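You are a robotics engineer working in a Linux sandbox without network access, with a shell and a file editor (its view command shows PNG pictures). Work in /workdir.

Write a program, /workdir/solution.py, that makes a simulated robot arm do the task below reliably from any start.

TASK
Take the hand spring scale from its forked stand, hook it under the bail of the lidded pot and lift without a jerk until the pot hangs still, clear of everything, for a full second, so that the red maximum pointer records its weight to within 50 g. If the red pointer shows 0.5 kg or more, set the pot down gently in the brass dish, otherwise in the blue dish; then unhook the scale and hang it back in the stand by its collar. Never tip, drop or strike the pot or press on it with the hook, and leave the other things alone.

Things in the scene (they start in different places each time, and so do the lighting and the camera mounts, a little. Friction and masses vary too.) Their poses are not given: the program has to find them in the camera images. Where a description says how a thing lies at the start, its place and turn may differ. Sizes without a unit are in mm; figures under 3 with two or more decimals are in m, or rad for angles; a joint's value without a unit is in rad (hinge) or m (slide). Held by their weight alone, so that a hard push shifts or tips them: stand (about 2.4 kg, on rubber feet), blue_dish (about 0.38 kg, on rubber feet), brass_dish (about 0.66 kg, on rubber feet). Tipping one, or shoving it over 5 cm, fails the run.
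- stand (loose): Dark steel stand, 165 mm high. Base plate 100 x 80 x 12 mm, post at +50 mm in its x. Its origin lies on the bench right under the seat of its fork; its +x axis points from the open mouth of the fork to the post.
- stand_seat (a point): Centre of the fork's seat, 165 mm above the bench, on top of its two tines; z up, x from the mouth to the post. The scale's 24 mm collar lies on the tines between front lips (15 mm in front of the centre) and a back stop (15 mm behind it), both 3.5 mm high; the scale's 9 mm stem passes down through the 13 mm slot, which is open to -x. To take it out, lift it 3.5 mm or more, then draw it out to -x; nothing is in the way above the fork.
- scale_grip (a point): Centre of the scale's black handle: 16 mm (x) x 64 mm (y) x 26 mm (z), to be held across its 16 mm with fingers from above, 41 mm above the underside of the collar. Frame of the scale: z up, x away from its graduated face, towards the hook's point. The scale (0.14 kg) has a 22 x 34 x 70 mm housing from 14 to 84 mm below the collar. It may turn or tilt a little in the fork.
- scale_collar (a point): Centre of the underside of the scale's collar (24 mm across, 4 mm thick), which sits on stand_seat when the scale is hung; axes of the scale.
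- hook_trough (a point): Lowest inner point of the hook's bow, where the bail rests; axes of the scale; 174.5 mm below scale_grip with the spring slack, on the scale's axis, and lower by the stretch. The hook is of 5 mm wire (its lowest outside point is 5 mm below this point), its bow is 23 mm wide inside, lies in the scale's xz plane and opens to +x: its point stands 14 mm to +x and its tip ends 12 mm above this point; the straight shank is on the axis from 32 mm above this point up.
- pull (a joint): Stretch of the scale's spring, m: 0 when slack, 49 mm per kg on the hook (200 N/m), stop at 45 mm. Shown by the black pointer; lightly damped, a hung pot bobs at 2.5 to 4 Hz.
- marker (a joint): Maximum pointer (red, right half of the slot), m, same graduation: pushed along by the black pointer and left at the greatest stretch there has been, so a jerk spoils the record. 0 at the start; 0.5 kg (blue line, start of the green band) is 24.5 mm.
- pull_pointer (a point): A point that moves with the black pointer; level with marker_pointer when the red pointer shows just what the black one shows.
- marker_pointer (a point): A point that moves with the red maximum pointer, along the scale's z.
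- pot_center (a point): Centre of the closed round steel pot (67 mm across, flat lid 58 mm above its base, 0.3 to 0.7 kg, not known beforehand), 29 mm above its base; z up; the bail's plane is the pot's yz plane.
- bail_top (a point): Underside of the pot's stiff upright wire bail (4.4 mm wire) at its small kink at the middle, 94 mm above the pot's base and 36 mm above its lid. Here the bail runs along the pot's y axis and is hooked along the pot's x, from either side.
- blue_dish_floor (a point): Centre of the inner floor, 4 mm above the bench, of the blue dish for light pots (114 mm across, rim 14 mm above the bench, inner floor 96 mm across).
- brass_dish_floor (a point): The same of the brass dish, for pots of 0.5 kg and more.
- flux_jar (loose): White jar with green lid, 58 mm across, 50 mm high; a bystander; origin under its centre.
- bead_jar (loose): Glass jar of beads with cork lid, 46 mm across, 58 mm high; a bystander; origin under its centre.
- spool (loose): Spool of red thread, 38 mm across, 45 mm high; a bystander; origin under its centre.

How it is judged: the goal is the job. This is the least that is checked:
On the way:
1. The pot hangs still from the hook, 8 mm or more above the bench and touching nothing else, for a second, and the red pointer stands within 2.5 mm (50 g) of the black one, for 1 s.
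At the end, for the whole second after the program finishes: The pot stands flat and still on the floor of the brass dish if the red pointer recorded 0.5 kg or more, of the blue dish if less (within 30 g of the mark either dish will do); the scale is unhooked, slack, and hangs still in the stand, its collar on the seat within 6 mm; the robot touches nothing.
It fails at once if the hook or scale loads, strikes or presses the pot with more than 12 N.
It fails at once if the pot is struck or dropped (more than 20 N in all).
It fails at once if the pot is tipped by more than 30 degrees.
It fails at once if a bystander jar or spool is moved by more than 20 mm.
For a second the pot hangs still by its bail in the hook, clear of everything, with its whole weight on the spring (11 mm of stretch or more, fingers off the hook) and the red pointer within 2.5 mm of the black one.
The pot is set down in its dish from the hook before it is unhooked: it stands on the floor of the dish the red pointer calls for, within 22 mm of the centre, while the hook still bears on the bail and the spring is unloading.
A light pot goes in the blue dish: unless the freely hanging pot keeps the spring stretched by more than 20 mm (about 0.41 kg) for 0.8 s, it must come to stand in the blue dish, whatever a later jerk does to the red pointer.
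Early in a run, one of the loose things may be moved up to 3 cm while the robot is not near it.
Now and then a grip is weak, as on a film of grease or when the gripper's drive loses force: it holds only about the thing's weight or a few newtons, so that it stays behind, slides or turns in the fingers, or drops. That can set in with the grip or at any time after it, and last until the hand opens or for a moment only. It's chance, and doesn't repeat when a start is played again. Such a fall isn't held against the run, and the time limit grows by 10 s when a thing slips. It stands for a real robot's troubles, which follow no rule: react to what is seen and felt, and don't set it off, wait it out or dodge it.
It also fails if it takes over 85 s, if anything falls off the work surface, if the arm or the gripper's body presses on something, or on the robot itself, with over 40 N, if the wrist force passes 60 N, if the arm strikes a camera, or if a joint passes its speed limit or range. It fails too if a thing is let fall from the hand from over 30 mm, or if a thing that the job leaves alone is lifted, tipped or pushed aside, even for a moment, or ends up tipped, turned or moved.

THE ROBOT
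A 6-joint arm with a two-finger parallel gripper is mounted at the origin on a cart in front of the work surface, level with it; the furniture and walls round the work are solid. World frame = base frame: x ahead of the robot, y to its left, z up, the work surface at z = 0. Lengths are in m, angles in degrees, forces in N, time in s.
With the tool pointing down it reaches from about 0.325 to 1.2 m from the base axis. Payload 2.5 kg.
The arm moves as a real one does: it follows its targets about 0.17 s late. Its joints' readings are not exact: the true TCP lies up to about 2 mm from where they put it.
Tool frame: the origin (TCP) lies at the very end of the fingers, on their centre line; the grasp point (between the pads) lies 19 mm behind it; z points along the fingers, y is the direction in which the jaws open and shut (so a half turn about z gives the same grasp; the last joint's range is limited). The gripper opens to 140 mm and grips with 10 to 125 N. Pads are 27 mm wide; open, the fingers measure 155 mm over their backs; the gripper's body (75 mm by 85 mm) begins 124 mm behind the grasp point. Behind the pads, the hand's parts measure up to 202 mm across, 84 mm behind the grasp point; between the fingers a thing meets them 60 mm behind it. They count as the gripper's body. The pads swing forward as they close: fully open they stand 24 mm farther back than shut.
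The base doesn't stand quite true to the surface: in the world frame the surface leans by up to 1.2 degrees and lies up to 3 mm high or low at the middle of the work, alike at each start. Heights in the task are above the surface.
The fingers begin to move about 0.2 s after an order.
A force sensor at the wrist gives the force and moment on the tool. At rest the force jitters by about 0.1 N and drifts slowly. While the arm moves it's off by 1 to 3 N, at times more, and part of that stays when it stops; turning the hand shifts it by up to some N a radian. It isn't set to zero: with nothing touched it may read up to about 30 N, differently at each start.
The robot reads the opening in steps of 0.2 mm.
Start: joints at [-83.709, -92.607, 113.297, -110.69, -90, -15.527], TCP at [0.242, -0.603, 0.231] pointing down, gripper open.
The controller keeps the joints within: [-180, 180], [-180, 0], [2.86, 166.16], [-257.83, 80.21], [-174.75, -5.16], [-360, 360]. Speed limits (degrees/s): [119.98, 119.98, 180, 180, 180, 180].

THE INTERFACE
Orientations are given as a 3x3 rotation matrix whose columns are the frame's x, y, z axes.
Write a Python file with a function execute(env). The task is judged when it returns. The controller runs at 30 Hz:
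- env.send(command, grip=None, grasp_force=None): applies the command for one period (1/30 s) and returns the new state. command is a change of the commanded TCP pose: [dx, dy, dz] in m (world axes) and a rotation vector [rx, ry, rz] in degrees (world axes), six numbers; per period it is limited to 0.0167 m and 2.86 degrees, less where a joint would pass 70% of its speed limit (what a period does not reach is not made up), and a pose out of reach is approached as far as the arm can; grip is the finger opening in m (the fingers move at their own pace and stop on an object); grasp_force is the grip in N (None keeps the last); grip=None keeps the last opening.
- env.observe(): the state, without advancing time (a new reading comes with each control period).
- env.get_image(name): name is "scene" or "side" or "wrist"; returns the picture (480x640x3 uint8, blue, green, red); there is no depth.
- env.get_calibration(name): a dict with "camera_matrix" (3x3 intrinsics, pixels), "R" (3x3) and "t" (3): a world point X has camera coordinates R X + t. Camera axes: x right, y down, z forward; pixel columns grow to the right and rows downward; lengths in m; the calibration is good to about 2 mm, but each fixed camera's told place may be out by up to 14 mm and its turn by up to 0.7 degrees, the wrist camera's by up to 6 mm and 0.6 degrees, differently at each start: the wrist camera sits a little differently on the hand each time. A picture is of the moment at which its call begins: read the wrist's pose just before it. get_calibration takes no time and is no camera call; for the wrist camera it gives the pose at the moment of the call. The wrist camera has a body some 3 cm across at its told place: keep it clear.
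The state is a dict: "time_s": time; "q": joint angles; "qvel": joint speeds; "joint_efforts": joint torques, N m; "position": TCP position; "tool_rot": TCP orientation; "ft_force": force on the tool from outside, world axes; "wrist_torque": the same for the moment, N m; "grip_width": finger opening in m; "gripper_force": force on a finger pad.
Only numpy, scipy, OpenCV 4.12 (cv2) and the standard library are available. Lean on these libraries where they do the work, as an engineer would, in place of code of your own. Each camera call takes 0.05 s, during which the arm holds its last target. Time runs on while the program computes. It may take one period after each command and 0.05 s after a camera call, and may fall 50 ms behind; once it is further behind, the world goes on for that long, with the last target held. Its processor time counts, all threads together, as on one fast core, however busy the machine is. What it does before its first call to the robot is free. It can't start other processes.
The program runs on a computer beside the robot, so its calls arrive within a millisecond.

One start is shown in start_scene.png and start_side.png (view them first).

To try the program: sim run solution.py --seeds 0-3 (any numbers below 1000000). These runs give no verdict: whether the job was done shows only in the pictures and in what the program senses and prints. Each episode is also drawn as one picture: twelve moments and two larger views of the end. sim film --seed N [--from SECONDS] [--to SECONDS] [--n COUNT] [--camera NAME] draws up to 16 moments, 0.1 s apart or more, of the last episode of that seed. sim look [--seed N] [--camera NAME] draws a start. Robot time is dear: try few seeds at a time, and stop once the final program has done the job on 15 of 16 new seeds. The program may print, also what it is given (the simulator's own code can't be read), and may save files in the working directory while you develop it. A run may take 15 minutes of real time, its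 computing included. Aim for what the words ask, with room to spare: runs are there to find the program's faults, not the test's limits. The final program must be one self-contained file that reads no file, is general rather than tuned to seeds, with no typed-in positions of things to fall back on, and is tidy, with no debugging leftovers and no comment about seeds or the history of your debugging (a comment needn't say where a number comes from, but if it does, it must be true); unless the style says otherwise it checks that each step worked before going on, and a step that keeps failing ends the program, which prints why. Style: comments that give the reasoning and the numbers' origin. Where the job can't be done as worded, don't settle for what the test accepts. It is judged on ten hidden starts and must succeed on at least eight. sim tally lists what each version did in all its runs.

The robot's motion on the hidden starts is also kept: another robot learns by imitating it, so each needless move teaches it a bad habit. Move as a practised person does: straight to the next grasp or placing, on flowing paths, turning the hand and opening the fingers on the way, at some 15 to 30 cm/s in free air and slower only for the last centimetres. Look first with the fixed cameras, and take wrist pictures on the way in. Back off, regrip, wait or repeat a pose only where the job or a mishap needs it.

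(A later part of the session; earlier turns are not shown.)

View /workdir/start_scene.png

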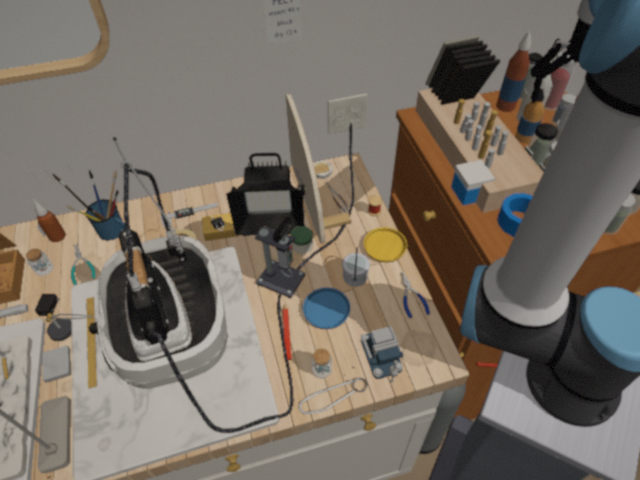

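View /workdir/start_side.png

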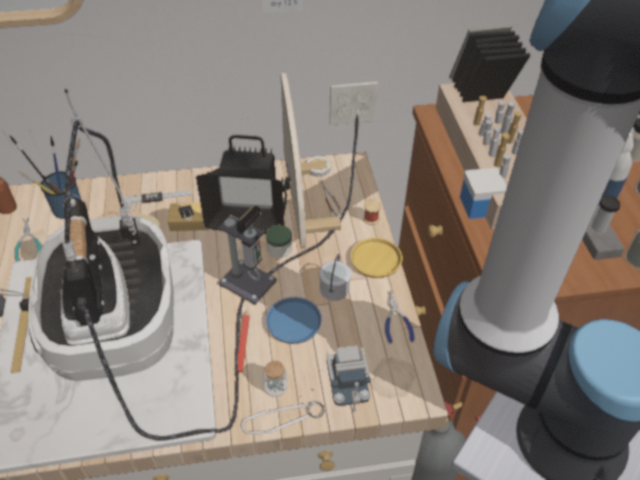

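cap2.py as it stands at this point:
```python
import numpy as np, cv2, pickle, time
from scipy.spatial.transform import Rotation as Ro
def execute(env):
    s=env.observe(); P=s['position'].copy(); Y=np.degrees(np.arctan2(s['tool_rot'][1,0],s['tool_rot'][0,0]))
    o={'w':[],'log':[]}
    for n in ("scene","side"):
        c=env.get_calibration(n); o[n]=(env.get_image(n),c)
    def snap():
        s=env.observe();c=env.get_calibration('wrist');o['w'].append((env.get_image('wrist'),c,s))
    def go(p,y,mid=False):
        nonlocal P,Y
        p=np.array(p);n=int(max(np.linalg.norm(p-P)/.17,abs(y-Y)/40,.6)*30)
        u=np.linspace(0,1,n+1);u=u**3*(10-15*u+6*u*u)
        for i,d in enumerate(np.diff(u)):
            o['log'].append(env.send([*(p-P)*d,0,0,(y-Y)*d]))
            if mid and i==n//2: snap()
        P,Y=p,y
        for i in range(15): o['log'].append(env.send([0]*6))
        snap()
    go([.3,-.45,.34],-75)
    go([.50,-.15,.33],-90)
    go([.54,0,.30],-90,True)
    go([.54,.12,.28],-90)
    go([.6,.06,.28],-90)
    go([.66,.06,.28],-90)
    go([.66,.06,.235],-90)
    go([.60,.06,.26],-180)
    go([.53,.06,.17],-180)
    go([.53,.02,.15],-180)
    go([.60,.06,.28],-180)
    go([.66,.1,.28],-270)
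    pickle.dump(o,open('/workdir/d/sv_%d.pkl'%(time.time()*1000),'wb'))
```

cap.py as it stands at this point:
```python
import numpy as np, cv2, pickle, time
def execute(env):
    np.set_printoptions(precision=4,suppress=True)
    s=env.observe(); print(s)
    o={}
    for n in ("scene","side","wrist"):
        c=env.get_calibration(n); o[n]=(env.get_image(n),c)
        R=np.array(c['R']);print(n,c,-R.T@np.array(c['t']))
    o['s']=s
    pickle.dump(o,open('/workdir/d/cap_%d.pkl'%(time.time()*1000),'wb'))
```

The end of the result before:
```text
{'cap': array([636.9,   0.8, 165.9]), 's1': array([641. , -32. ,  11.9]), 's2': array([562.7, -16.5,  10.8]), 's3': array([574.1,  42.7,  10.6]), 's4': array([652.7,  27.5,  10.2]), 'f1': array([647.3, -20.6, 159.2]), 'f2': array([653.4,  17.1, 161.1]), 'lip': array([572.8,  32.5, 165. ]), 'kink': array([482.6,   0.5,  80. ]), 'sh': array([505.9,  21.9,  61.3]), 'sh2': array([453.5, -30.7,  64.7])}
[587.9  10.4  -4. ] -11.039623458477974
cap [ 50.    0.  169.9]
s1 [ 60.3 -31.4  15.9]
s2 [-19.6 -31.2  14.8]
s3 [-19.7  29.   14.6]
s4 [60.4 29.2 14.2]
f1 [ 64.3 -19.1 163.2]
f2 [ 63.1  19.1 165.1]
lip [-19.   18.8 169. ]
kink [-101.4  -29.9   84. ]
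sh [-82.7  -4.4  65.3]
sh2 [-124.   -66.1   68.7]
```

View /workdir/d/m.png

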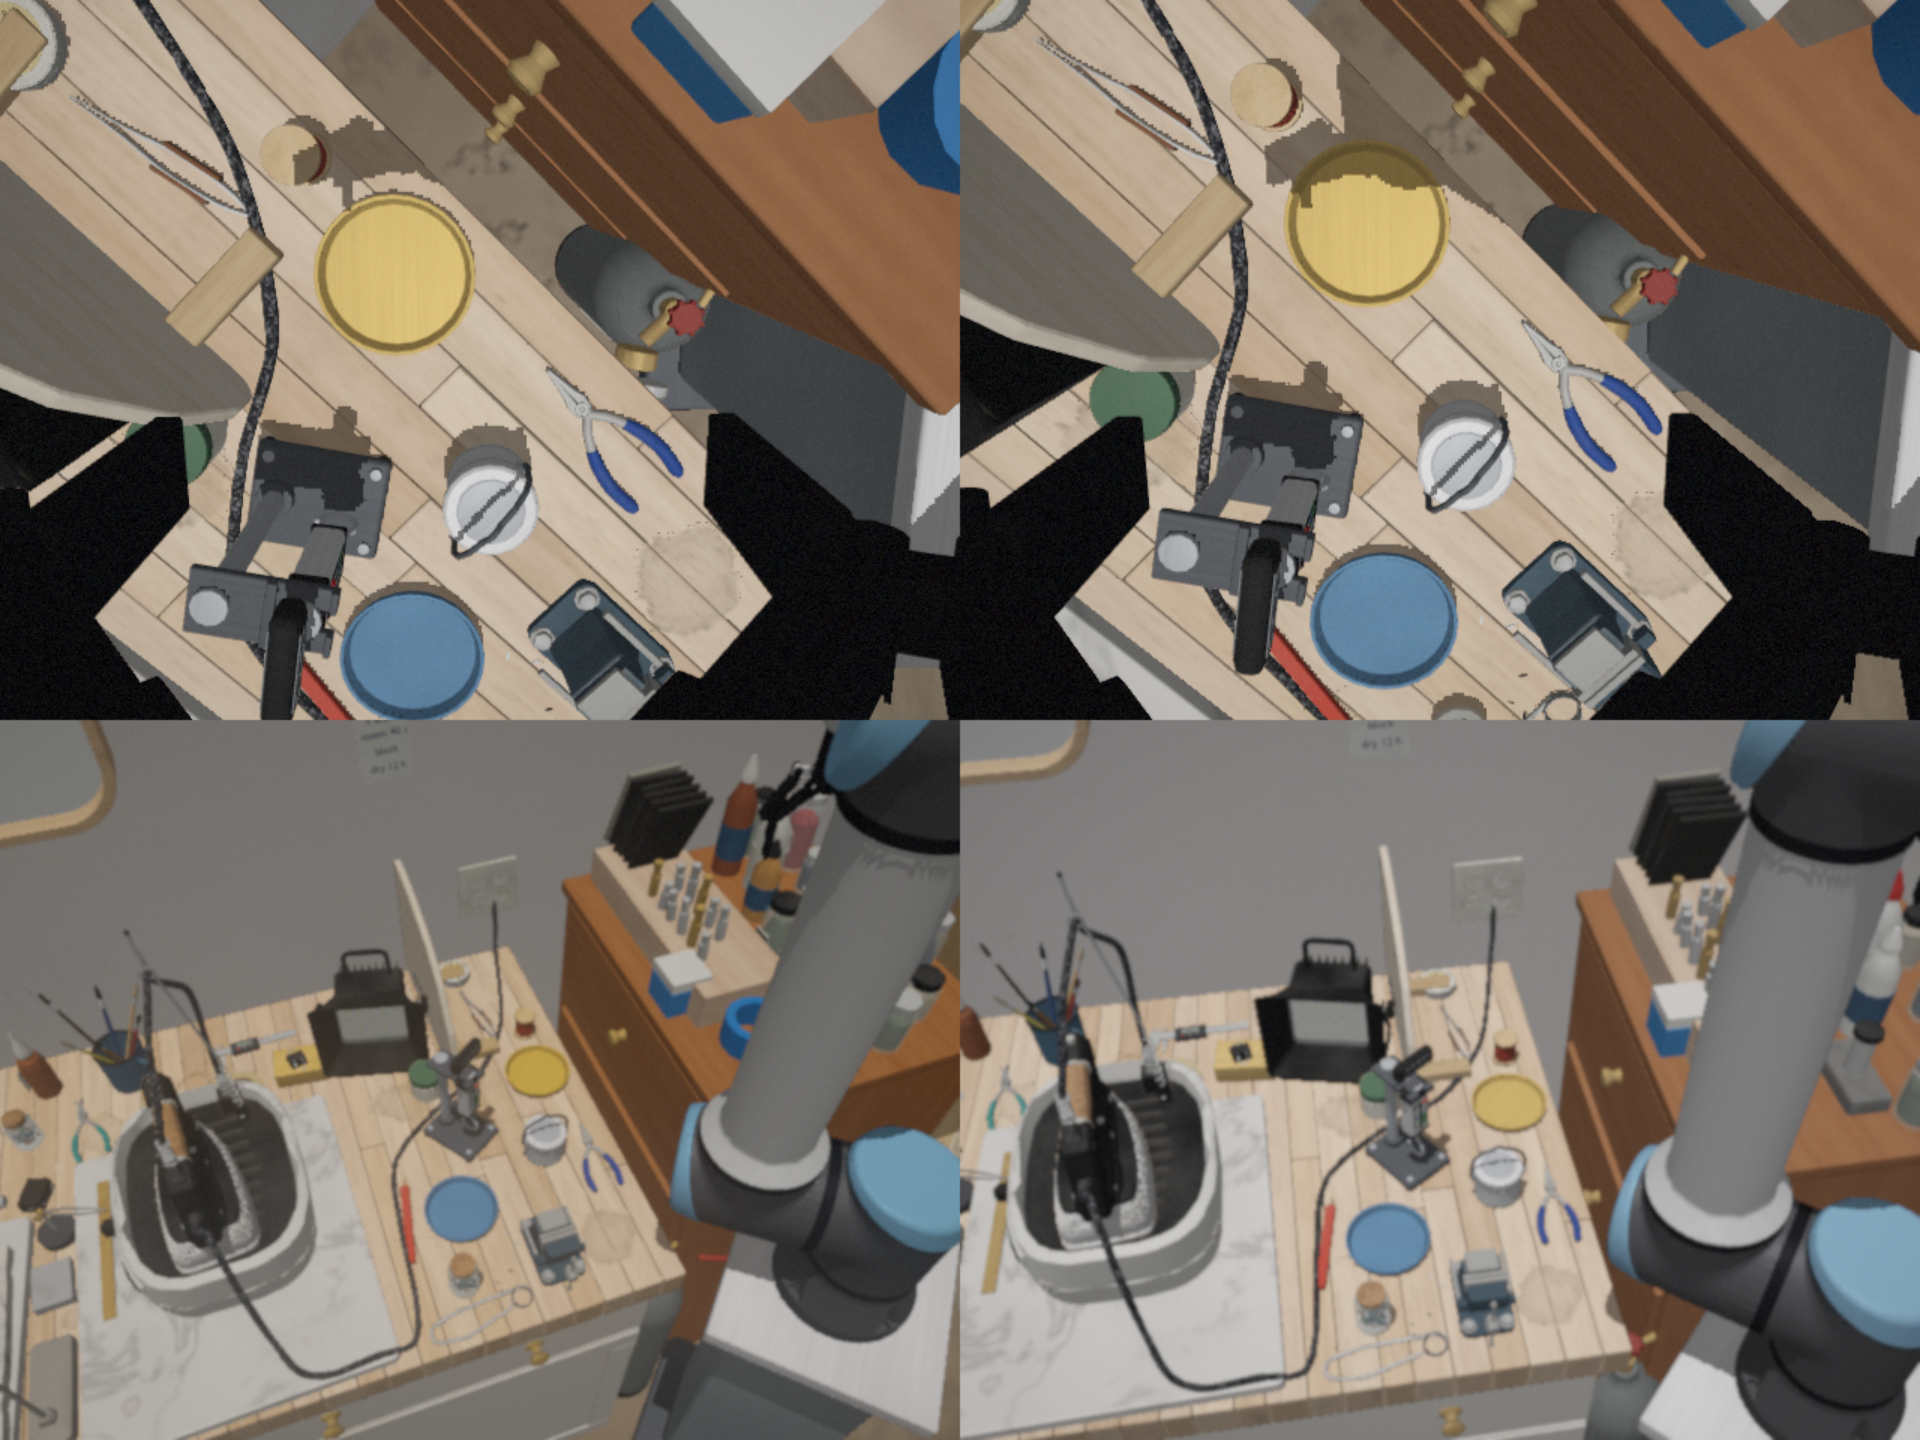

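```bash
cd /workdir; cat > vis.py <<'E'
import time
from collections import namedtuple
from concurrent.futures import ThreadPoolExecutor

import cv2
import numpy as np
from scipy.ndimage import uniform_filter1d
from scipy.optimize import least_squares

cv2.setNumThreads(1)


class Failure(Exception):
    """A step that cannot be completed; the text says why."""


def rotation(rotvec):
    return cv2.Rodrigues(np.radians(np.asarray(rotvec, float)))[0]


def heading(yaw):
    return np.array([np.cos(np.radians(yaw)), np.sin(np.radians(yaw))])


def wrap(angle, period=360):
    return (angle + period / 2) % period - period / 2


# ---------------------------------------------------------------- shapes
# A thing is a list of convex parts. The outline of a part shows as a step in
# one picture channel; sign is +1 where the inside has the higher value, and 0
# for a part that only hides others. LIGHT is log brightness; WARM is
# log(red / blue), which tells steel from wood in sun and shadow alike.
LIGHT, WARM = 0, 1
Part = namedtuple("Part", "points channel sign")


def box(x, y, z):
    return np.array([(a, b, c) for a in x for b in y for c in z], float)


def ring(radius, z, x=0, y=0, n=48):
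    a = np.linspace(0, 2 * np.pi, n, endpoint=False)
    return np.c_[x + radius * np.cos(a), y + radius * np.sin(a), np.full(n, z)]


def ball(radii):
    slices = [ring(np.cos(a), np.sin(a), n=12) for a in np.radians(range(-90, 91, 30))]
    return np.vstack(slices) * radii


def swept(core, shape):
    return (np.asarray(core, float)[:, None] + shape).reshape(-1, 3)

DIM=dict(capr=10,capz=169,scr=3.8,scz=13.5,fx=63,fy=19,fz=159,hx=8,hy=32,hz=13,hrx=5,hry=7,hrz=7,lid=33.5,foot=32,
  b0=96.2,b1=93,b2=88,b3=80,b4=70,b4y=36,dish=57,dfoot=52,floor=48,ty=70,tz=-24,tx=13,tt=7.5,bx=50,by=40,bz=3)
def shapes(d):
    half=[(0,0,d['b0']),(0,6,d['b1']),(0,17,d['b2']),(0,28,d['b3']),(0,d['b4y'],d['b4']),(0,d['b4y'],50)]
    def dish(sign): return [Part(np.r_[ring(d['dfoot'],2),ring(d['dish'],14)],WARM,sign)]
    return {
    "stand": [Part(swept(box((25-d['bx'], 15+d['bx']), (5-d['by'], d['by']-5), (d['bz'], 12)), ring(5, 0, n=12)), WARM, -1),
              *[Part(ring(d['scr'], d['scz'], x, y, 12), LIGHT, 1) for x in (-20, 60) for y in (-30, 30)],
              Part(np.r_[ring(9, 12, 50, n=12), ring(9, 160, 50, n=12)], LIGHT, 0),
              Part(box((-19, 15), (-19, 19), (d['fz'], 168.5)), WARM, 0),
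              Part(box((10, d['fx']), (-d['fy'], d['fy']), (d['fz'], 165)), WARM, -1),
              Part(ring(d['capr'], d['capz'], 50, n=24), LIGHT, 1)],
    "scale": [Part(box((-11, 11), (-17, 17), (81, 151)), LIGHT, 0),
              Part(swept(box((d['hrx']-d['hx'], d['hx']-d['hrx']), (d['hry']-d['hy'], d['hy']-d['hry']), (206-d['hz']+d['hrz'], 206+d['hz']-d['hrz'])), ball((d['hrx'],d['hry'],d['hrz']))), LIGHT, -1)],
    "pot": [Part(np.r_[ring(d['foot'], 0), ring(d['lid'], 58)], WARM, -1),
            *[Part(swept(np.array(half[i:i+2])*(1,s,1), ball(2.2)), LIGHT, -1) for i in range(5) for s in (1,-1)]],
    "blue dish": dish(-1), "brass dish": dish(1),
    "fingers": [Part(box((-d['tx'],d['tx']),(s*d['ty'],s*(d['ty']+d['tt'])),(d['tz'],-50)),LIGHT,-1) for s in (1,-1)],
    }
SHAPES=shapes(DIM)

# ---------------------------------------------------------------- pictures
Outline = namedtuple("Outline", "points pixels normals channel sign")


class Picture:
    """Channels and edge strengths of one image, with the camera's told pose."""

    def __init__(self, image, calibration, state):
        self.K = np.asarray(calibration["camera_matrix"])
        self.R, self.t = np.asarray(calibration["R"]), 1e3 * np.asarray(calibration["t"])
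        self.tool = np.asarray(state["tool_rot"]), 1e3 * np.asarray(state["position"])
        self.image = image

    def prepare(self):
        smooth = cv2.GaussianBlur(self.image.astype(np.float32), (0, 0), 0.8)
        blue, green, red = cv2.split(smooth)
        # The offsets keep sensor noise in black areas from passing for edges.
        self.channels = [cv2.log((blue + green + red) / 3 + 25), cv2.log((red + 15) / (blue + 15)) * 2]
        self.slopes = [cv2.merge([cv2.Sobel(c, -1, 1, 0, scale=1 / 8), cv2.Sobel(c, -1, 0, 1, scale=1 / 8)])
                       for c in self.channels]
        self.smooth = smooth
        return self


def lookup(image, pixels):
    """Interpolated values at an (a, b, 2) array of pixels; zero outside."""
    return cv2.remap(image, pixels.astype(np.float32), None, cv2.INTER_LINEAR)


def project(matrix, points):
    h = points @ matrix[:, :3].T + matrix[:, 3]
    return h[..., :2] / h[..., 2:]


def outlines(placed, spacing=4.0, hidden=None):
    """Visible outline samples of things given as {name: (parts, 3x4 projection)}."""
    cover = np.zeros((480, 640), np.uint8) if hidden is None else hidden.copy()
    found = {name: [] for name in placed}
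    parts = [(name, part, matrix) for name, (shape, matrix) in placed.items() for part in shape]
    # All cameras look down, so higher parts hide lower ones.
    for name, part, matrix in sorted(parts, key=lambda p: -p[1].points[:, 2].max()):
        pixels = project(matrix, part.points)
        hull = cv2.convexHull(pixels.astype(np.float32), returnPoints=False).ravel()
        loop = np.r_[hull, hull[0]]
        if part.sign:
            sides = np.diff(pixels[loop], axis=0)
            lengths = np.linalg.norm(sides, axis=1) + 1e-9
            ends = np.cumsum(lengths)
            count = max(int(ends[-1] / spacing), 4)
            along = (np.arange(count) + 0.5) * ends[-1] / count
            i = np.searchsorted(ends, along)
            back = ((ends[i] - along) / lengths[i])[:, None]
            points = part.points[loop[i]] * back + part.points[loop[i + 1]] * (1 - back)
            normals = sides[i, ::-1] * (1, -1) / lengths[i, None]
            at = project(matrix, points)
            seen = np.all((at > 6) & (at < (633, 473)), axis=1)
            seen &= lookup(cover, (at + np.array([0, 2])[:, None, None] * normals)).max(axis=0) == 0
            found[name].append(np.c_[points, at, normals, np.tile((part.channel, part.sign), (count, 1))][seen])
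        cv2.fillConvexPoly(cover, np.rint(pixels[hull].clip(-2000, 2000)).astype(np.int32), 255)
    tables = {name: np.vstack(rows) for name, rows in found.items()}
    return {name: Outline(t[:, :3], t[:, 3:5], t[:, 5:7], t[:, 7], t[:, 8]) for name, t in tables.items()}


def edge_strength(picture, outline, pixels):
    """Step of the expected channel and sign at pixels[i, j] for outline sample i."""
    strength = np.zeros(pixels.shape[:2], np.float32)
    inward = (-outline.sign[:, None] * outline.normals).astype(np.float32)
    for channel, slopes in enumerate(picture.slopes):
        rows = outline.channel == channel
        if rows.any():
            g = lookup(slopes, pixels[rows])
            strength[rows] = g[..., 0] * inward[rows, :1] + g[..., 1] * inward[rows, 1:]
    return strength


def match_edges(picture, outline, reach):
    """Find each sample's edge within reach pixels: (model points, edge pixels, normals)."""
    if not len(outline.points):
        return outline[:3]
    steps = np.arange(-reach, reach + 0.1, 0.5)
    line = outline.pixels[:, None] + steps[:, None] * outline.normals[:, None]
    strength = edge_strength(picture, outline, line)
    best = np.argmax(strength * (1 - 0.4 * (steps / reach) ** 2), axis=1)
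    rows = np.arange(len(best))
    good = (strength[rows, best] > 0.04) & (best > 0) & (best < len(steps) - 1)
    # Logarithms pull an edge to its dark side, so place it by the raw colours:
    # the share of inside colour across it is the distance to the edge.
    across = np.linspace(-2, 2, 9)
    colours = lookup(picture.smooth, line[rows, best][:, None] + across[:, None] * outline.normals[:, None])
    contrast = colours[:, 0] - colours[:, -1]
    share = np.einsum("ijk,ik->ij", colours - colours[:, -1:], contrast) / (np.sum(contrast ** 2, 1)[:, None] + 1)
    shift = 0.5 * (share.sum(axis=1) - 0.5) - 2
    good &= np.abs(shift) < 1.2
    pixels = line[rows, best] + shift[:, None] * outline.normals
    return outline.points[good], pixels[good], outline.normals[good]
E
cat > fit.py <<'E'
# offline: fit shapes + hand-eye + bench over the survey runs
import pickle,glob,sys
from vis import *
import vis
np.set_printoptions(precision=2,suppress=True,linewidth=150)
o=pickle.load(open(sorted(glob.glob('d/sv_*'))[0],'rb'));W=[Picture(*w).prepare() for w in o['w'][1:]]
P={'cam':[-1.2,-2.5,-.6,.23,.38,.43],'bench':[-3,-.28,-.06],'stand':[588,10,-11],'scale':[588,10,-9],'pot':[481,-2,-45],'blue dish':[525,125,0],'brass dish':[560,-140,0]}
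P={k:np.array(v,float) for k,v in P.items()}
def mat(P,w,n):
    if n=='fingers':R,t=w.tool
    else:
        B=rotation([*P['bench'][1:],0]);R=B@rotation([0,0,P[n][2]]);t=B@[P[n][0]-580,P[n][1],0]+[580,0,P['bench'][0]]
    E=rotation(P['cam'][3:]).T
    return w.K@E@np.c_[w.R@R,w.R@t+w.t-P['cam'][:3]]
for n,u in (('blue dish',(274,436)),('brass dish',(262,182))):
    P[n][:2]=least_squares(lambda q:project(mat({**P,n:[*q,0]},W[0],n),np.array([0,0,14.]))-u,P[n][:2]).x
hid=np.zeros((480,640),'u1');hid[np.max([w.smooth.max(2) for w in W],0)<40]=255;hid=cv2.dilate(hid,np.ones((7,7)))
keys=list(P)
def unpack(x): return dict(zip(keys,np.split(x,np.cumsum([len(P[k]) for k in keys])[:-1])))
for reach in (8,5,3,3):
    ob=[]
    for w in W:
        O=outlines({n:(SHAPES[n],mat(P,w,n)) for n in keys[2:]},3,hid);O.update(outlines({'fingers':(SHAPES['fingers'],mat(P,w,'fingers'))},3));w.O=O
        w.M={n:match_edges(w,O[n],reach) for n in O}
        ob+=[(w,n,w.M[n]) for n in keys[2:]]
    def res(x):
        Q=unpack(x);return np.concatenate([((project(mat(Q,w,n),m[0])-m[1])*m[2]).sum(1) for w,n,m in ob]+[[Q['blue dish'][2],Q['brass dish'][2],Q['cam'][2]]])
    r=least_squares(res,np.concatenate(list(P.values())),loss='cauchy',f_scale=.5);P=unpack(r.x);print(P,np.median(abs(r.fun)))
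def c(i,x,y):
    w=W[i];im=cv2.resize((255*(w.image[y:y+150,x:x+150]/255)**.6).astype('u1'),None,fx=4,fy=4,interpolation=cv2.INTER_CUBIC)
    for n in w.O:
        for p in w.O[n].pixels: cv2.circle(im,tuple(np.rint((p-(x,y))*4+1.5).astype(int)),2,(0,0,255),-1)
        for p in w.M[n][1]: cv2.circle(im,tuple(np.rint((p-(x,y))*4+1.5).astype(int)),1,(0,255,0),-1)
    return im
T=[c(0,50,260),c(1,120,300),c(2,140,160),c(3,110,0),c(6,340,90),c(9,390,150),c(9,190,80),c(0,260,260),c(6,460,60)]
cv2.imwrite('d/m.png',np.vstack([np.hstack(T[k:k+3]) for k in (0,3,6)]))
E
python3 fit.py
```

View /workdir/d/m.png

```text
{'cam': array([-1.3 , -3.42, -0.  ,  0.13,  0.4 ,  0.43]), 'bench': array([-4.6 , -0.47,  0.22]), 'stand': array([587.89,   9.22, -11.06]), 'scale': array([586.84,   8.44,  -8.47]), 'pot': array([479.1 ,  -5.52, -44.74]), 'blue dish': array([539.4 , 136.85,   7.78]), 'brass dish': array([ 544.95, -162.85,   -8.02])} 0.5224975939820555
{'cam': array([-1.34, -3.5 , -0.  ,  0.12,  0.4 ,  0.43]), 'bench': array([-4.65, -0.45,  0.23]), 'stand': array([587.89,   9.21, -11.06]), 'scale': array([586.79,   8.49,  -8.45]), 'pot': array([478.82,  -5.8 , -44.63]), 'blue dish': array([539.29, 136.9 ,  14.81]), 'brass dish': array([ 545.  , -162.82,  -15.63])} 0.4745663102524493
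{'cam': array([-1.4 , -3.69, -0.  ,  0.1 ,  0.41,  0.45]), 'bench': array([-4.53, -0.41,  0.2 ]), 'stand': array([587.87,   9.23, -11.05]), 'scale': array([586.87,   8.59,  -8.45]), 'pot': array([478.77,  -5.76, -44.63]), 'blue dish': array([539.32, 136.89,   7.81]), 'brass dish': array([ 544.96, -162.76,  -23.11])} 0.4559002645834108
{'cam': array([-1.4 , -3.7 , -0.  ,  0.1 ,  0.41,  0.44]), 'bench': array([-4.54, -0.41,  0.2 ]), 'stand': array([587.88,   9.23, -11.06]), 'scale': array([586.9 ,   8.58,  -8.44]), 'pot': array([478.77,  -5.79, -44.61]), 'blue dish': array([539.3 , 136.89,  14.85]), 'brass dish': array([ 544.97, -162.76,  -30.57])} 0.454056333874467
```

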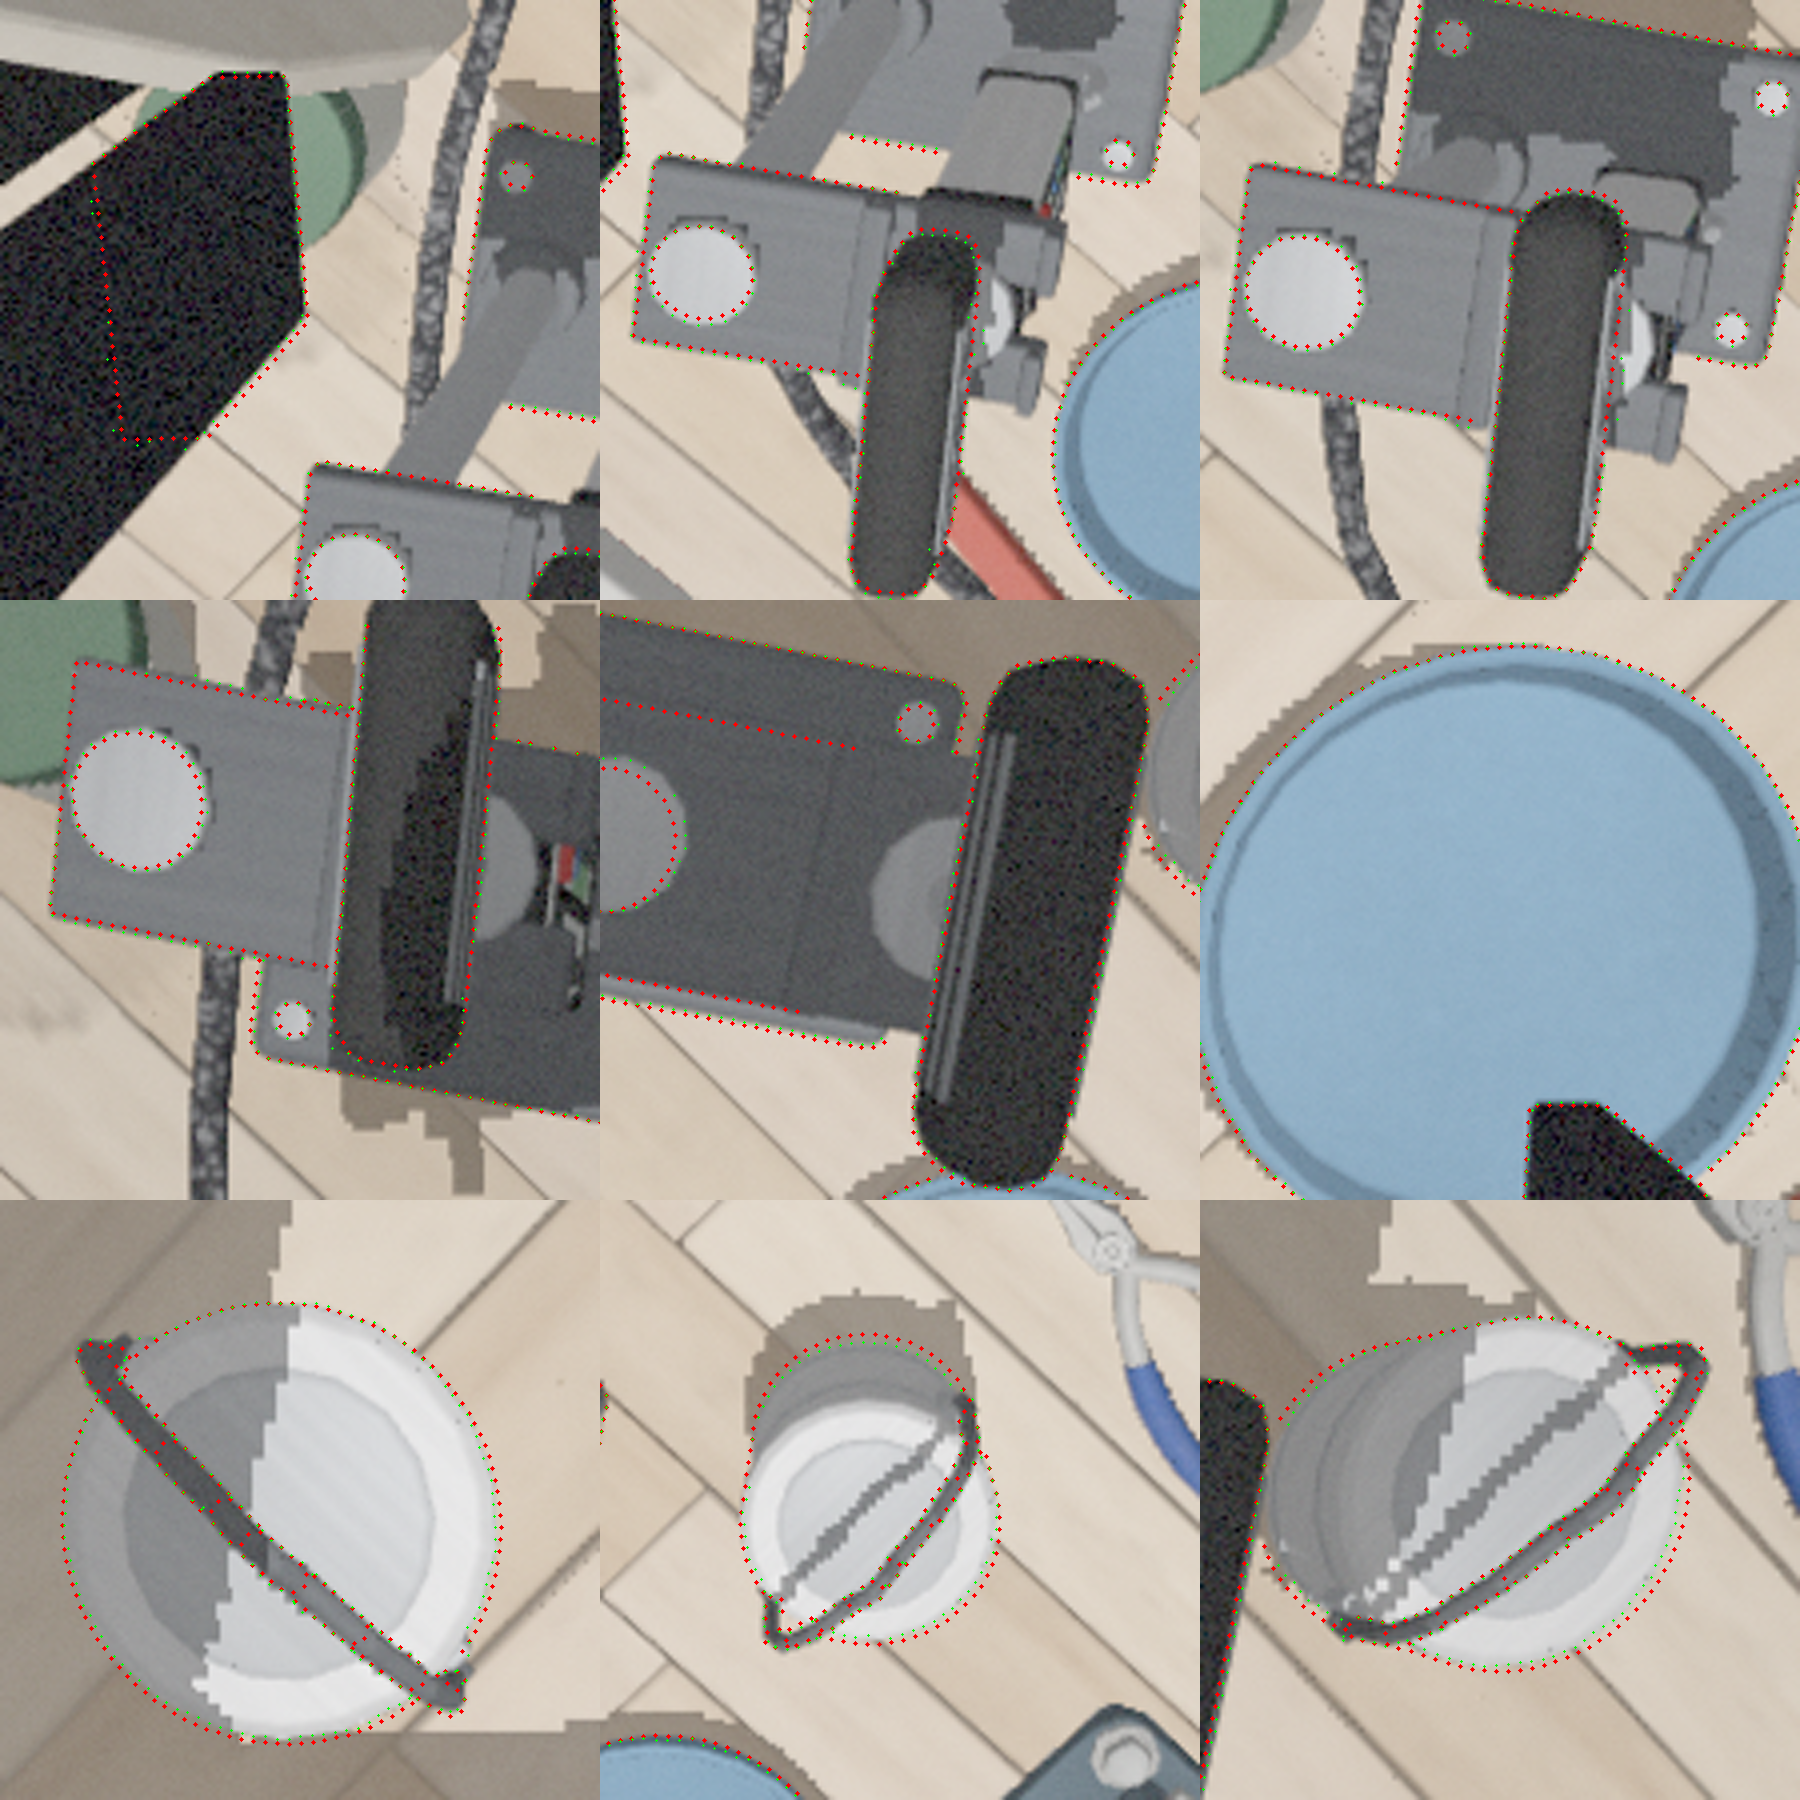

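```bash
cd /workdir; cat > fit2.py <<'E'
exec(open('fit.py').read().split('def c(')[0])
ob=[]
for i,w in enumerate(W):
  for n,m in w.M.items():
    if not len(m[0]):continue
    M=mat(P,w,n);s0=(project(M,m[0])*m[2]).sum(1)
    sup=[(project(M,p.points)@m[2].T) for p in SHAPES[n]]
    k=np.argmin([abs(s.max(0)-s0)+(p.sign==0) for s,p in zip(sup,SHAPES[n])],0)
    off=np.r_[0,np.cumsum([len(p.points) for p in SHAPES[n]])]
    v=np.array([off[a]+sup[a][:,j].argmax() for j,a in enumerate(k)])
    ob.append((i,n,m,v))
dk=list(DIM);V=lambda d:{n:np.vstack([p.points for p in s]) for n,s in shapes(d).items()}
V0=V(DIM);dV=[V({**DIM,k:DIM[k]+1}) for k in dk];dV={n:np.stack([d[n]-V0[n] for d in dV],-1) for n in V0}
x0=np.concatenate(list(P.values()));N=len(x0);D=len(dk)
def res(x):
    Q=unpack(x[:N]);d=x[N:N+D];e=x[N+D+4:].reshape(-1,6);kk=x[N+D:N+D+4];out=[];dd={n:dV[n]@d for n in dV}
    for i,n,m,v in ob:
        u=project(mat({**Q,'cam':Q['cam']+e[i]*(n!='fingers')},W[i],n),m[0]+dd[n][v]);c=W[i].K[:2,2]
        u=c+(u-c)*(1+kk[0]/100+kk[1]/100*(((u-c)/515)**2).sum(1,keepdims=True))+kk[2:]
        out.append(((u-m[1])*m[2]).sum(1))
    return np.concatenate(out+[[Q['blue dish'][2]-P['blue dish'][2],Q['brass dish'][2]-P['brass dish'][2],Q['cam'][2]*.2],d*.1,kk*.05,(e*[.5,.5,.5,3,3,3]).ravel()])
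r=least_squares(res,np.r_[x0,np.zeros(D+4+6*len(W))],loss='cauchy',f_scale=.5,max_nfev=25)
print(unpack(r.x[:N]),np.median(abs(r.fun)));print({k:round(float(DIM[k]+v),1) for k,v in zip(dk,r.x[N:])});print(r.x[N+D:N+D+4]);print(r.x[N+D+4:].reshape(-1,6))
E
time python3 fit2.py | tail -16
python3 - <<'E'
s=open('/workdir/cap2.py').read()
a=s.index('    go([.3,-.45');b=s.index('    pickle.dump')
s=s[:a]+'''    go([.3,-.45,.34],-75)
    go([.52,-.13,.33],-90)
    go([.60,.03,.29],-90,True)
    go([.62,.04,.25],-120)
    go([.58,.0,.29],-180)
    go([.56,.0,.29],-260)
'''+s[b:]
open('/workdir/cap2.py','w').write(s)
E
for s in 1 3 5; do sim run cap2.py --seeds $s; done
```

```text
{'cam': array([-1.4 , -3.7 , -0.  ,  0.1 ,  0.41,  0.44]), 'bench': array([-4.54, -0.41,  0.2 ]), 'stand': array([587.88,   9.23, -11.06]), 'scale': array([586.9 ,   8.58,  -8.44]), 'pot': array([478.77,  -5.79, -44.61]), 'blue dish': array([539.3 , 136.89,  14.85]), 'brass dish': array([ 544.97, -162.76,  -30.57])} 0.454056333874467
{'cam': array([-1.62, -4.08,  2.51,  0.25,  0.61,  0.31]), 'bench': array([-3.43, -0.27, -0.05]), 'stand': array([587.82,   9.2 , -10.89]), 'scale': array([587.77,   9.2 ,  -8.19]), 'pot': array([479.21,  -6.12, -44.4 ]), 'blue dish': array([539.1 , 137.01,   8.  ]), 'brass dish': array([ 545.63, -163.29,  -23.26])} 0.19338407368387678
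{'capr': 10.6, 'capz': 170.2, 'scr': 4.3, 'scz': 16.6, 'fx': 63.8, 'fy': 19.8, 'fz': 160.9, 'hx': 8.0, 'hy': 31.7, 'hz': 13.9, 'hrx': 5.5, 'hry': 7.6, 'hrz': 7.4, 'lid': 32.9, 'foot': 30.3, 'b0': 97.6, 'b1': 94.2, 'b2': 90.2, 'b3': 83.2, 'b4': 69.5, 'b4y': 36.4, 'dish': 56.6, 'dfoot': 51.1, 'floor': 48.0, 'ty': 70.4, 'tz': -22.7, 'tx': 13.0, 'tt': 6.7, 'bx': 49.9, 'by': 39.7, 'bz': 5.0}
[-1.04  0.34  1.39 -2.35]
[[-0.42  0.02  0.37  0.06  0.02  0.03]
 [-0.58  0.03  0.4   0.07  0.04  0.01]
 [-0.01 -0.1   0.29  0.04 -0.   -0.02]
 [-0.11 -1.05 -0.45 -0.07  0.04  0.04]
 [ 0.53 -0.17  0.33 -0.02 -0.06 -0.02]
 [ 0.65  0.14  0.71  0.   -0.07  0.05]
 [ 0.72  0.37  0.32  0.   -0.09  0.06]
 [ 0.04  0.61 -0.32  0.07 -0.02  0.02]
 [-0.33 -0.14 -0.6  -0.05  0.01 -0.06]
 [ 0.1   0.35 -0.2  -0.02 -0.03 -0.09]
 [-0.28  0.45 -0.11  0.06  0.    0.03]
 [-0.38 -0.26 -1.39 -0.01  0.03  0.07]]
seed 1: ran (13.45 s)
  peaks (forces smoothed over 0.04 s; joint_speed as a share of its limit): {'wrist_N': 1.72, 'joint_speed': 0.4}
seed 1 drawn, picture: /workdir/pics/film_4_1.png
1 run
seed 3: ran (13.45 s)
  peaks (forces smoothed over 0.04 s; joint_speed as a share of its limit): {'wrist_N': 1.72, 'joint_speed': 0.4}
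seed 3 drawn, picture: /workdir/pics/film_5_3.png
1 run
seed 5: ran (13.45 s)
  peaks (forces smoothed over 0.04 s; joint_speed as a share of its limit): {'wrist_N': 1.72, 'joint_speed': 0.4}
seed 5 drawn, picture: /workdir/pics/film_6_5.png
1 run

real	0m15.724s
user	0m38.849s
sys	0m0.192s
```

```bash
cd /workdir; python3 - <<'E'
s=open('vis.py').read()
a=s.index('DIM=dict');b=s.index('def shapes')
s=s[:a]+"""DIM=dict(capr=10.5,capz=169.5,scr=4.2,scz=15.5,fx=63.7,fy=19.7,fz=160.5,hx=8,hy=31.7,hz=13,hrx=5.5,hry=7.5,hrz=7,lid=33,foot=30.5,
  b0=96.5,b1=93.5,b2=89.5,b3=82.5,b4=69,b4y=36.3,dish=56.7,dfoot=51,ty=70,tz=-24,tx=13,tt=7,bx=50,by=40,bz=4)
"""+s[b:]
s+='''

def score_places(picture, shape, matrix, shifts, yaws, hidden=None):
    """How well a shape's outline shows, 0 to 1, for each turn and each shift along the bench."""
    moves = (shifts @ matrix[:, :2].T).astype(np.float32)
    scores = []
    for yaw in yaws:
        turned = np.c_[matrix[:, :3] @ rotation([0, 0, yaw]), matrix[:, 3]]
        outline = outlines({"": (shape, turned)}, 5.0)[""]
        if len(outline.points) < 12:
            scores.append(np.zeros(len(shifts)))
            continue
        h = (outline.points @ turned[:, :3].T + turned[:, 3]).astype(np.float32)
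        u, v, w = (h[:, k, None] + moves[:, k] for k in range(3))
        strength = edge_strength(picture, outline, cv2.merge([u / w, v / w]))
        scores.append(np.clip(strength / 0.06, -0.3, 1).mean(axis=0))
    return np.array(scores)


def grid(radius, step):
    axis = np.arange(-radius, radius + step / 2, step)
    points = np.stack(np.meshgrid(axis, axis), -1).reshape(-1, 2)
    return points[np.hypot(*points.T) <= radius]
'''
open('vis.py','w').write(s)
E
sed -i 's/print(s)//; s/print(n,c.*$//' cap.py; sed -i "s/time.time()\*1000/time.time()*1e6/" cap.py; sim run cap.py --seeds 2-13 | tail -1
cat > fx.py <<'E'
import pickle,glob
from vis import *
np.set_printoptions(precision=2,suppress=True,linewidth=170)
T=[]
for f in sorted(glob.glob('d/cap_*')):
    o=pickle.load(open(f,'rb'))
    for cam in ('side','scene'):
        t0=time.process_time()
        p=Picture(*o[cam],o['s']).prepare();im=p.image.copy();txt=cam
        def M(q): return p.K@np.c_[p.R@rotation([0,0,q[2]]),p.R@[q[0],q[1],0]+p.t]
        F={}
        for n in ('blue dish','brass dish','pot','stand'):
            if 'dish' in n: c=np.array([650,0.]);G=grid(450,5)
            else: c=(F['blue dish']+F['brass dish'])[:2]/2;G=grid(250,4)
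            if n=='stand':
                u=project(M([*c,0]),np.c_[G,np.full(len(G),12)])[None];G=G[lookup(p.channels[0],u)[0]<np.median(lookup(p.channels[0],u))-.2]
            Y=np.arange(-180,180,10) if n=='stand' else np.arange(-90,90,30) if n=='pot' else [0]
            S=score_places(p,SHAPES[n],M([*c,0]),G,Y);i,j=np.unravel_index(S.argmax(),S.shape)
            F[n]=np.r_[c+G[j],Y[i]];far=np.hypot(*(G-G[j]).T)>25
            txt+=' | %s %.2f/%.2f'%(F[n].round(),S.max(),S[:,far].max())
            for u in outlines({n:(SHAPES[n],M(F[n]))})[n].pixels: im[int(u[1]+.5),int(u[0]+.5)]=(0,0,255)
        print(txt,round(time.process_time()-t0,2))
E
python3 fx.py
```

```text
12 run
side | [ 530. -145.    0.] 1.00/0.50 | [535. 120.   0.] 1.00/0.64 | [534. -10.  30.] 0.68/0.55 | [638.  58. -10.] 0.64/0.55 0.17
scene | [ 540. -130.    0.] 1.00/0.57 | [545. 130.   0.] 1.00/0.75 | [548.   6.  30.] 0.73/0.64 | [648.  70. -10.] 0.78/0.64 0.14
side | [520. 155.   0.] 1.00/0.51 | [ 525. -140.    0.] 1.00/0.63 | [452.   2. -60.] 0.64/0.61 | [568.  30. -10.] 0.68/0.64 0.14
scene | [525. 135.   0.] 1.00/0.68 | [ 530. -165.    0.] 1.00/0.70 | [458. -13. -30.] 0.64/0.63 | [570.  11. -10.] 0.75/0.62 0.14
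side | [ 550. -150.    0.] 1.00/0.50 | [510. 165.   0.] 1.00/0.59 | [492.   2.  60.] 0.67/0.53 | [652.  50. 160.] 0.67/0.66 0.16
scene | [ 550. -140.    0.] 1.00/0.68 | [510. 170.   0.] 1.00/0.72 | [492.  13.  60.] 0.72/0.64 | [612.  73. -20.] 0.66/0.64 0.14
side | [565.  65.   0.] 1.00/0.46 | [ 560. -105.    0.] 1.00/0.64 | [460.  18.  60.] 0.71/0.61 | [740.  62. 150.] 0.63/0.48 0.15
scene | [570.  55.   0.] 1.00/0.65 | [ 575. -120.    0.] 1.00/0.72 | [466.  14.  60.] 0.76/0.67 | [746.  58. 150.] 0.70/0.60 0.13
side | [555. 160.   0.] 1.00/0.57 | [545. -40.   0.] 1.00/0.62 | [464.  46.   0.] 0.60/0.53 | [672.  62.  10.] 0.85/0.70 0.12
scene | [530. 165.   0.] 1.00/0.60 | [525. -40.   0.] 1.00/0.76 | [442.  52. -30.] 0.63/0.55 | [650.  68.  10.] 0.82/0.61 0.13
side | [535. -90.   0.] 1.00/0.47 | [535. 160.   0.] 1.00/0.64 | [469.   9. -60.] 0.48/0.48 | [677.  61.  10.] 0.59/0.54 0.14
scene | [ 535. -100.    0.] 1.00/0.53 | [535. 150.   0.] 1.00/0.63 | [537. -77. -60.] 0.63/0.59 | [681.  51.  10.] 0.79/0.58 0.14
side | [540. 120.   0.] 1.00/0.47 | [ 535. -115.    0.] 1.00/0.56 | [480.   4. -30.] 0.81/0.63 | [656.  40.  20.] 0.83/0.57 0.17
scene | [545. 120.   0.] 1.00/0.48 | [ 545. -120.    0.] 1.00/0.71 | [487.   6. -30.] 0.80/0.57 | [663.  42.  20.] 0.83/0.61 0.14
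side | [ 520. -135.    0.] 1.00/0.41 | [540. 160.   0.] 1.00/0.62 | [540.  10. -90.] 0.61/0.51 | [704.  62. -10.] 0.70/0.56 0.17
scene | [ 500. -135.    0.] 1.00/0.51 | [530. 155.   0.] 1.00/0.73 | [ 481. -112.  -90.] 0.65/0.60 | [685.  60. -10.] 0.67/0.59 0.13
side | [ 505. -180.    0.] 1.00/0.47 | [500. 120.   0.] 1.00/0.64 | [436.   8. -30.] 0.71/0.46 | [628.  12.  20.] 0.52/0.42 0.14
scene | [ 525. -170.    0.] 1.00/0.61 | [520. 130.   0.] 1.00/0.71 | [456.  18. -30.] 0.73/0.55 | [648.  22.  20.] 0.71/0.57 0.14
side | [515. 165.   0.] 1.00/0.49 | [525. -80.   0.] 1.00/0.58 | [514. 180. -30.] 0.60/0.54 | [642.  68.  20.] 0.66/0.47 0.15
scene | [515. 150.   0.] 1.00/0.57 | [ 525. -105.    0.] 1.00/0.75 | [470.  40.  60.] 0.67/0.62 | [646.  48.  20.] 0.84/0.65 0.14
side | [ 530. -110.    0.] 1.00/0.50 | [495. 170.   0.] 0.98/0.67 | [510.  12.  30.] 0.58/0.44 | [658.  72.   0.] 0.50/0.45 0.15
scene | [ 535. -130.    0.] 1.00/0.61 | [500. 155.   0.] 1.00/0.73 | [512.  -2.  30.] 0.64/0.57 | [664.  58. -10.] 0.69/0.57 0.14
side | [ 565. -135.    0.] 1.00/0.46 | [545. 135.   0.] 1.00/0.60 | [545.   2. -60.] 0.77/0.48 | [689.  62. -10.] 0.77/0.65 0.13
scene | [ 535. -140.    0.] 1.00/0.65 | [515. 130.   0.] 1.00/0.71 | [519.   1. -60.] 0.71/0.52 | [655.  57. -10.] 0.84/0.71 0.12
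side | [520. 160.   0.] 1.00/0.48 | [ 515. -140.    0.] 0.89/0.60 | [496.  32.  60.] 0.78/0.59 | [680.  76.  10.] 0.74/0.68 0.15
scene | [520. 150.   0.] 1.00/0.57 | [ 510. -160.    0.] 1.00/0.66 | [493.  25.  60.] 0.82/0.61 | [677.  65.  10.] 0.89/0.64 0.14
side | [510. 120.   0.] 1.00/0.47 | [ 500. -140.    0.] 0.93/0.62 | [587.  28.  30.] 0.82/0.58 | [695.  52. -10.] 0.70/0.62 0.17
scene | [515. 120.   0.] 1.00/0.58 | [ 500. -145.    0.] 1.00/0.73 | [590.  34.  30.] 0.86/0.61 | [702.  50. -10.] 0.83/0.77 0.15
```

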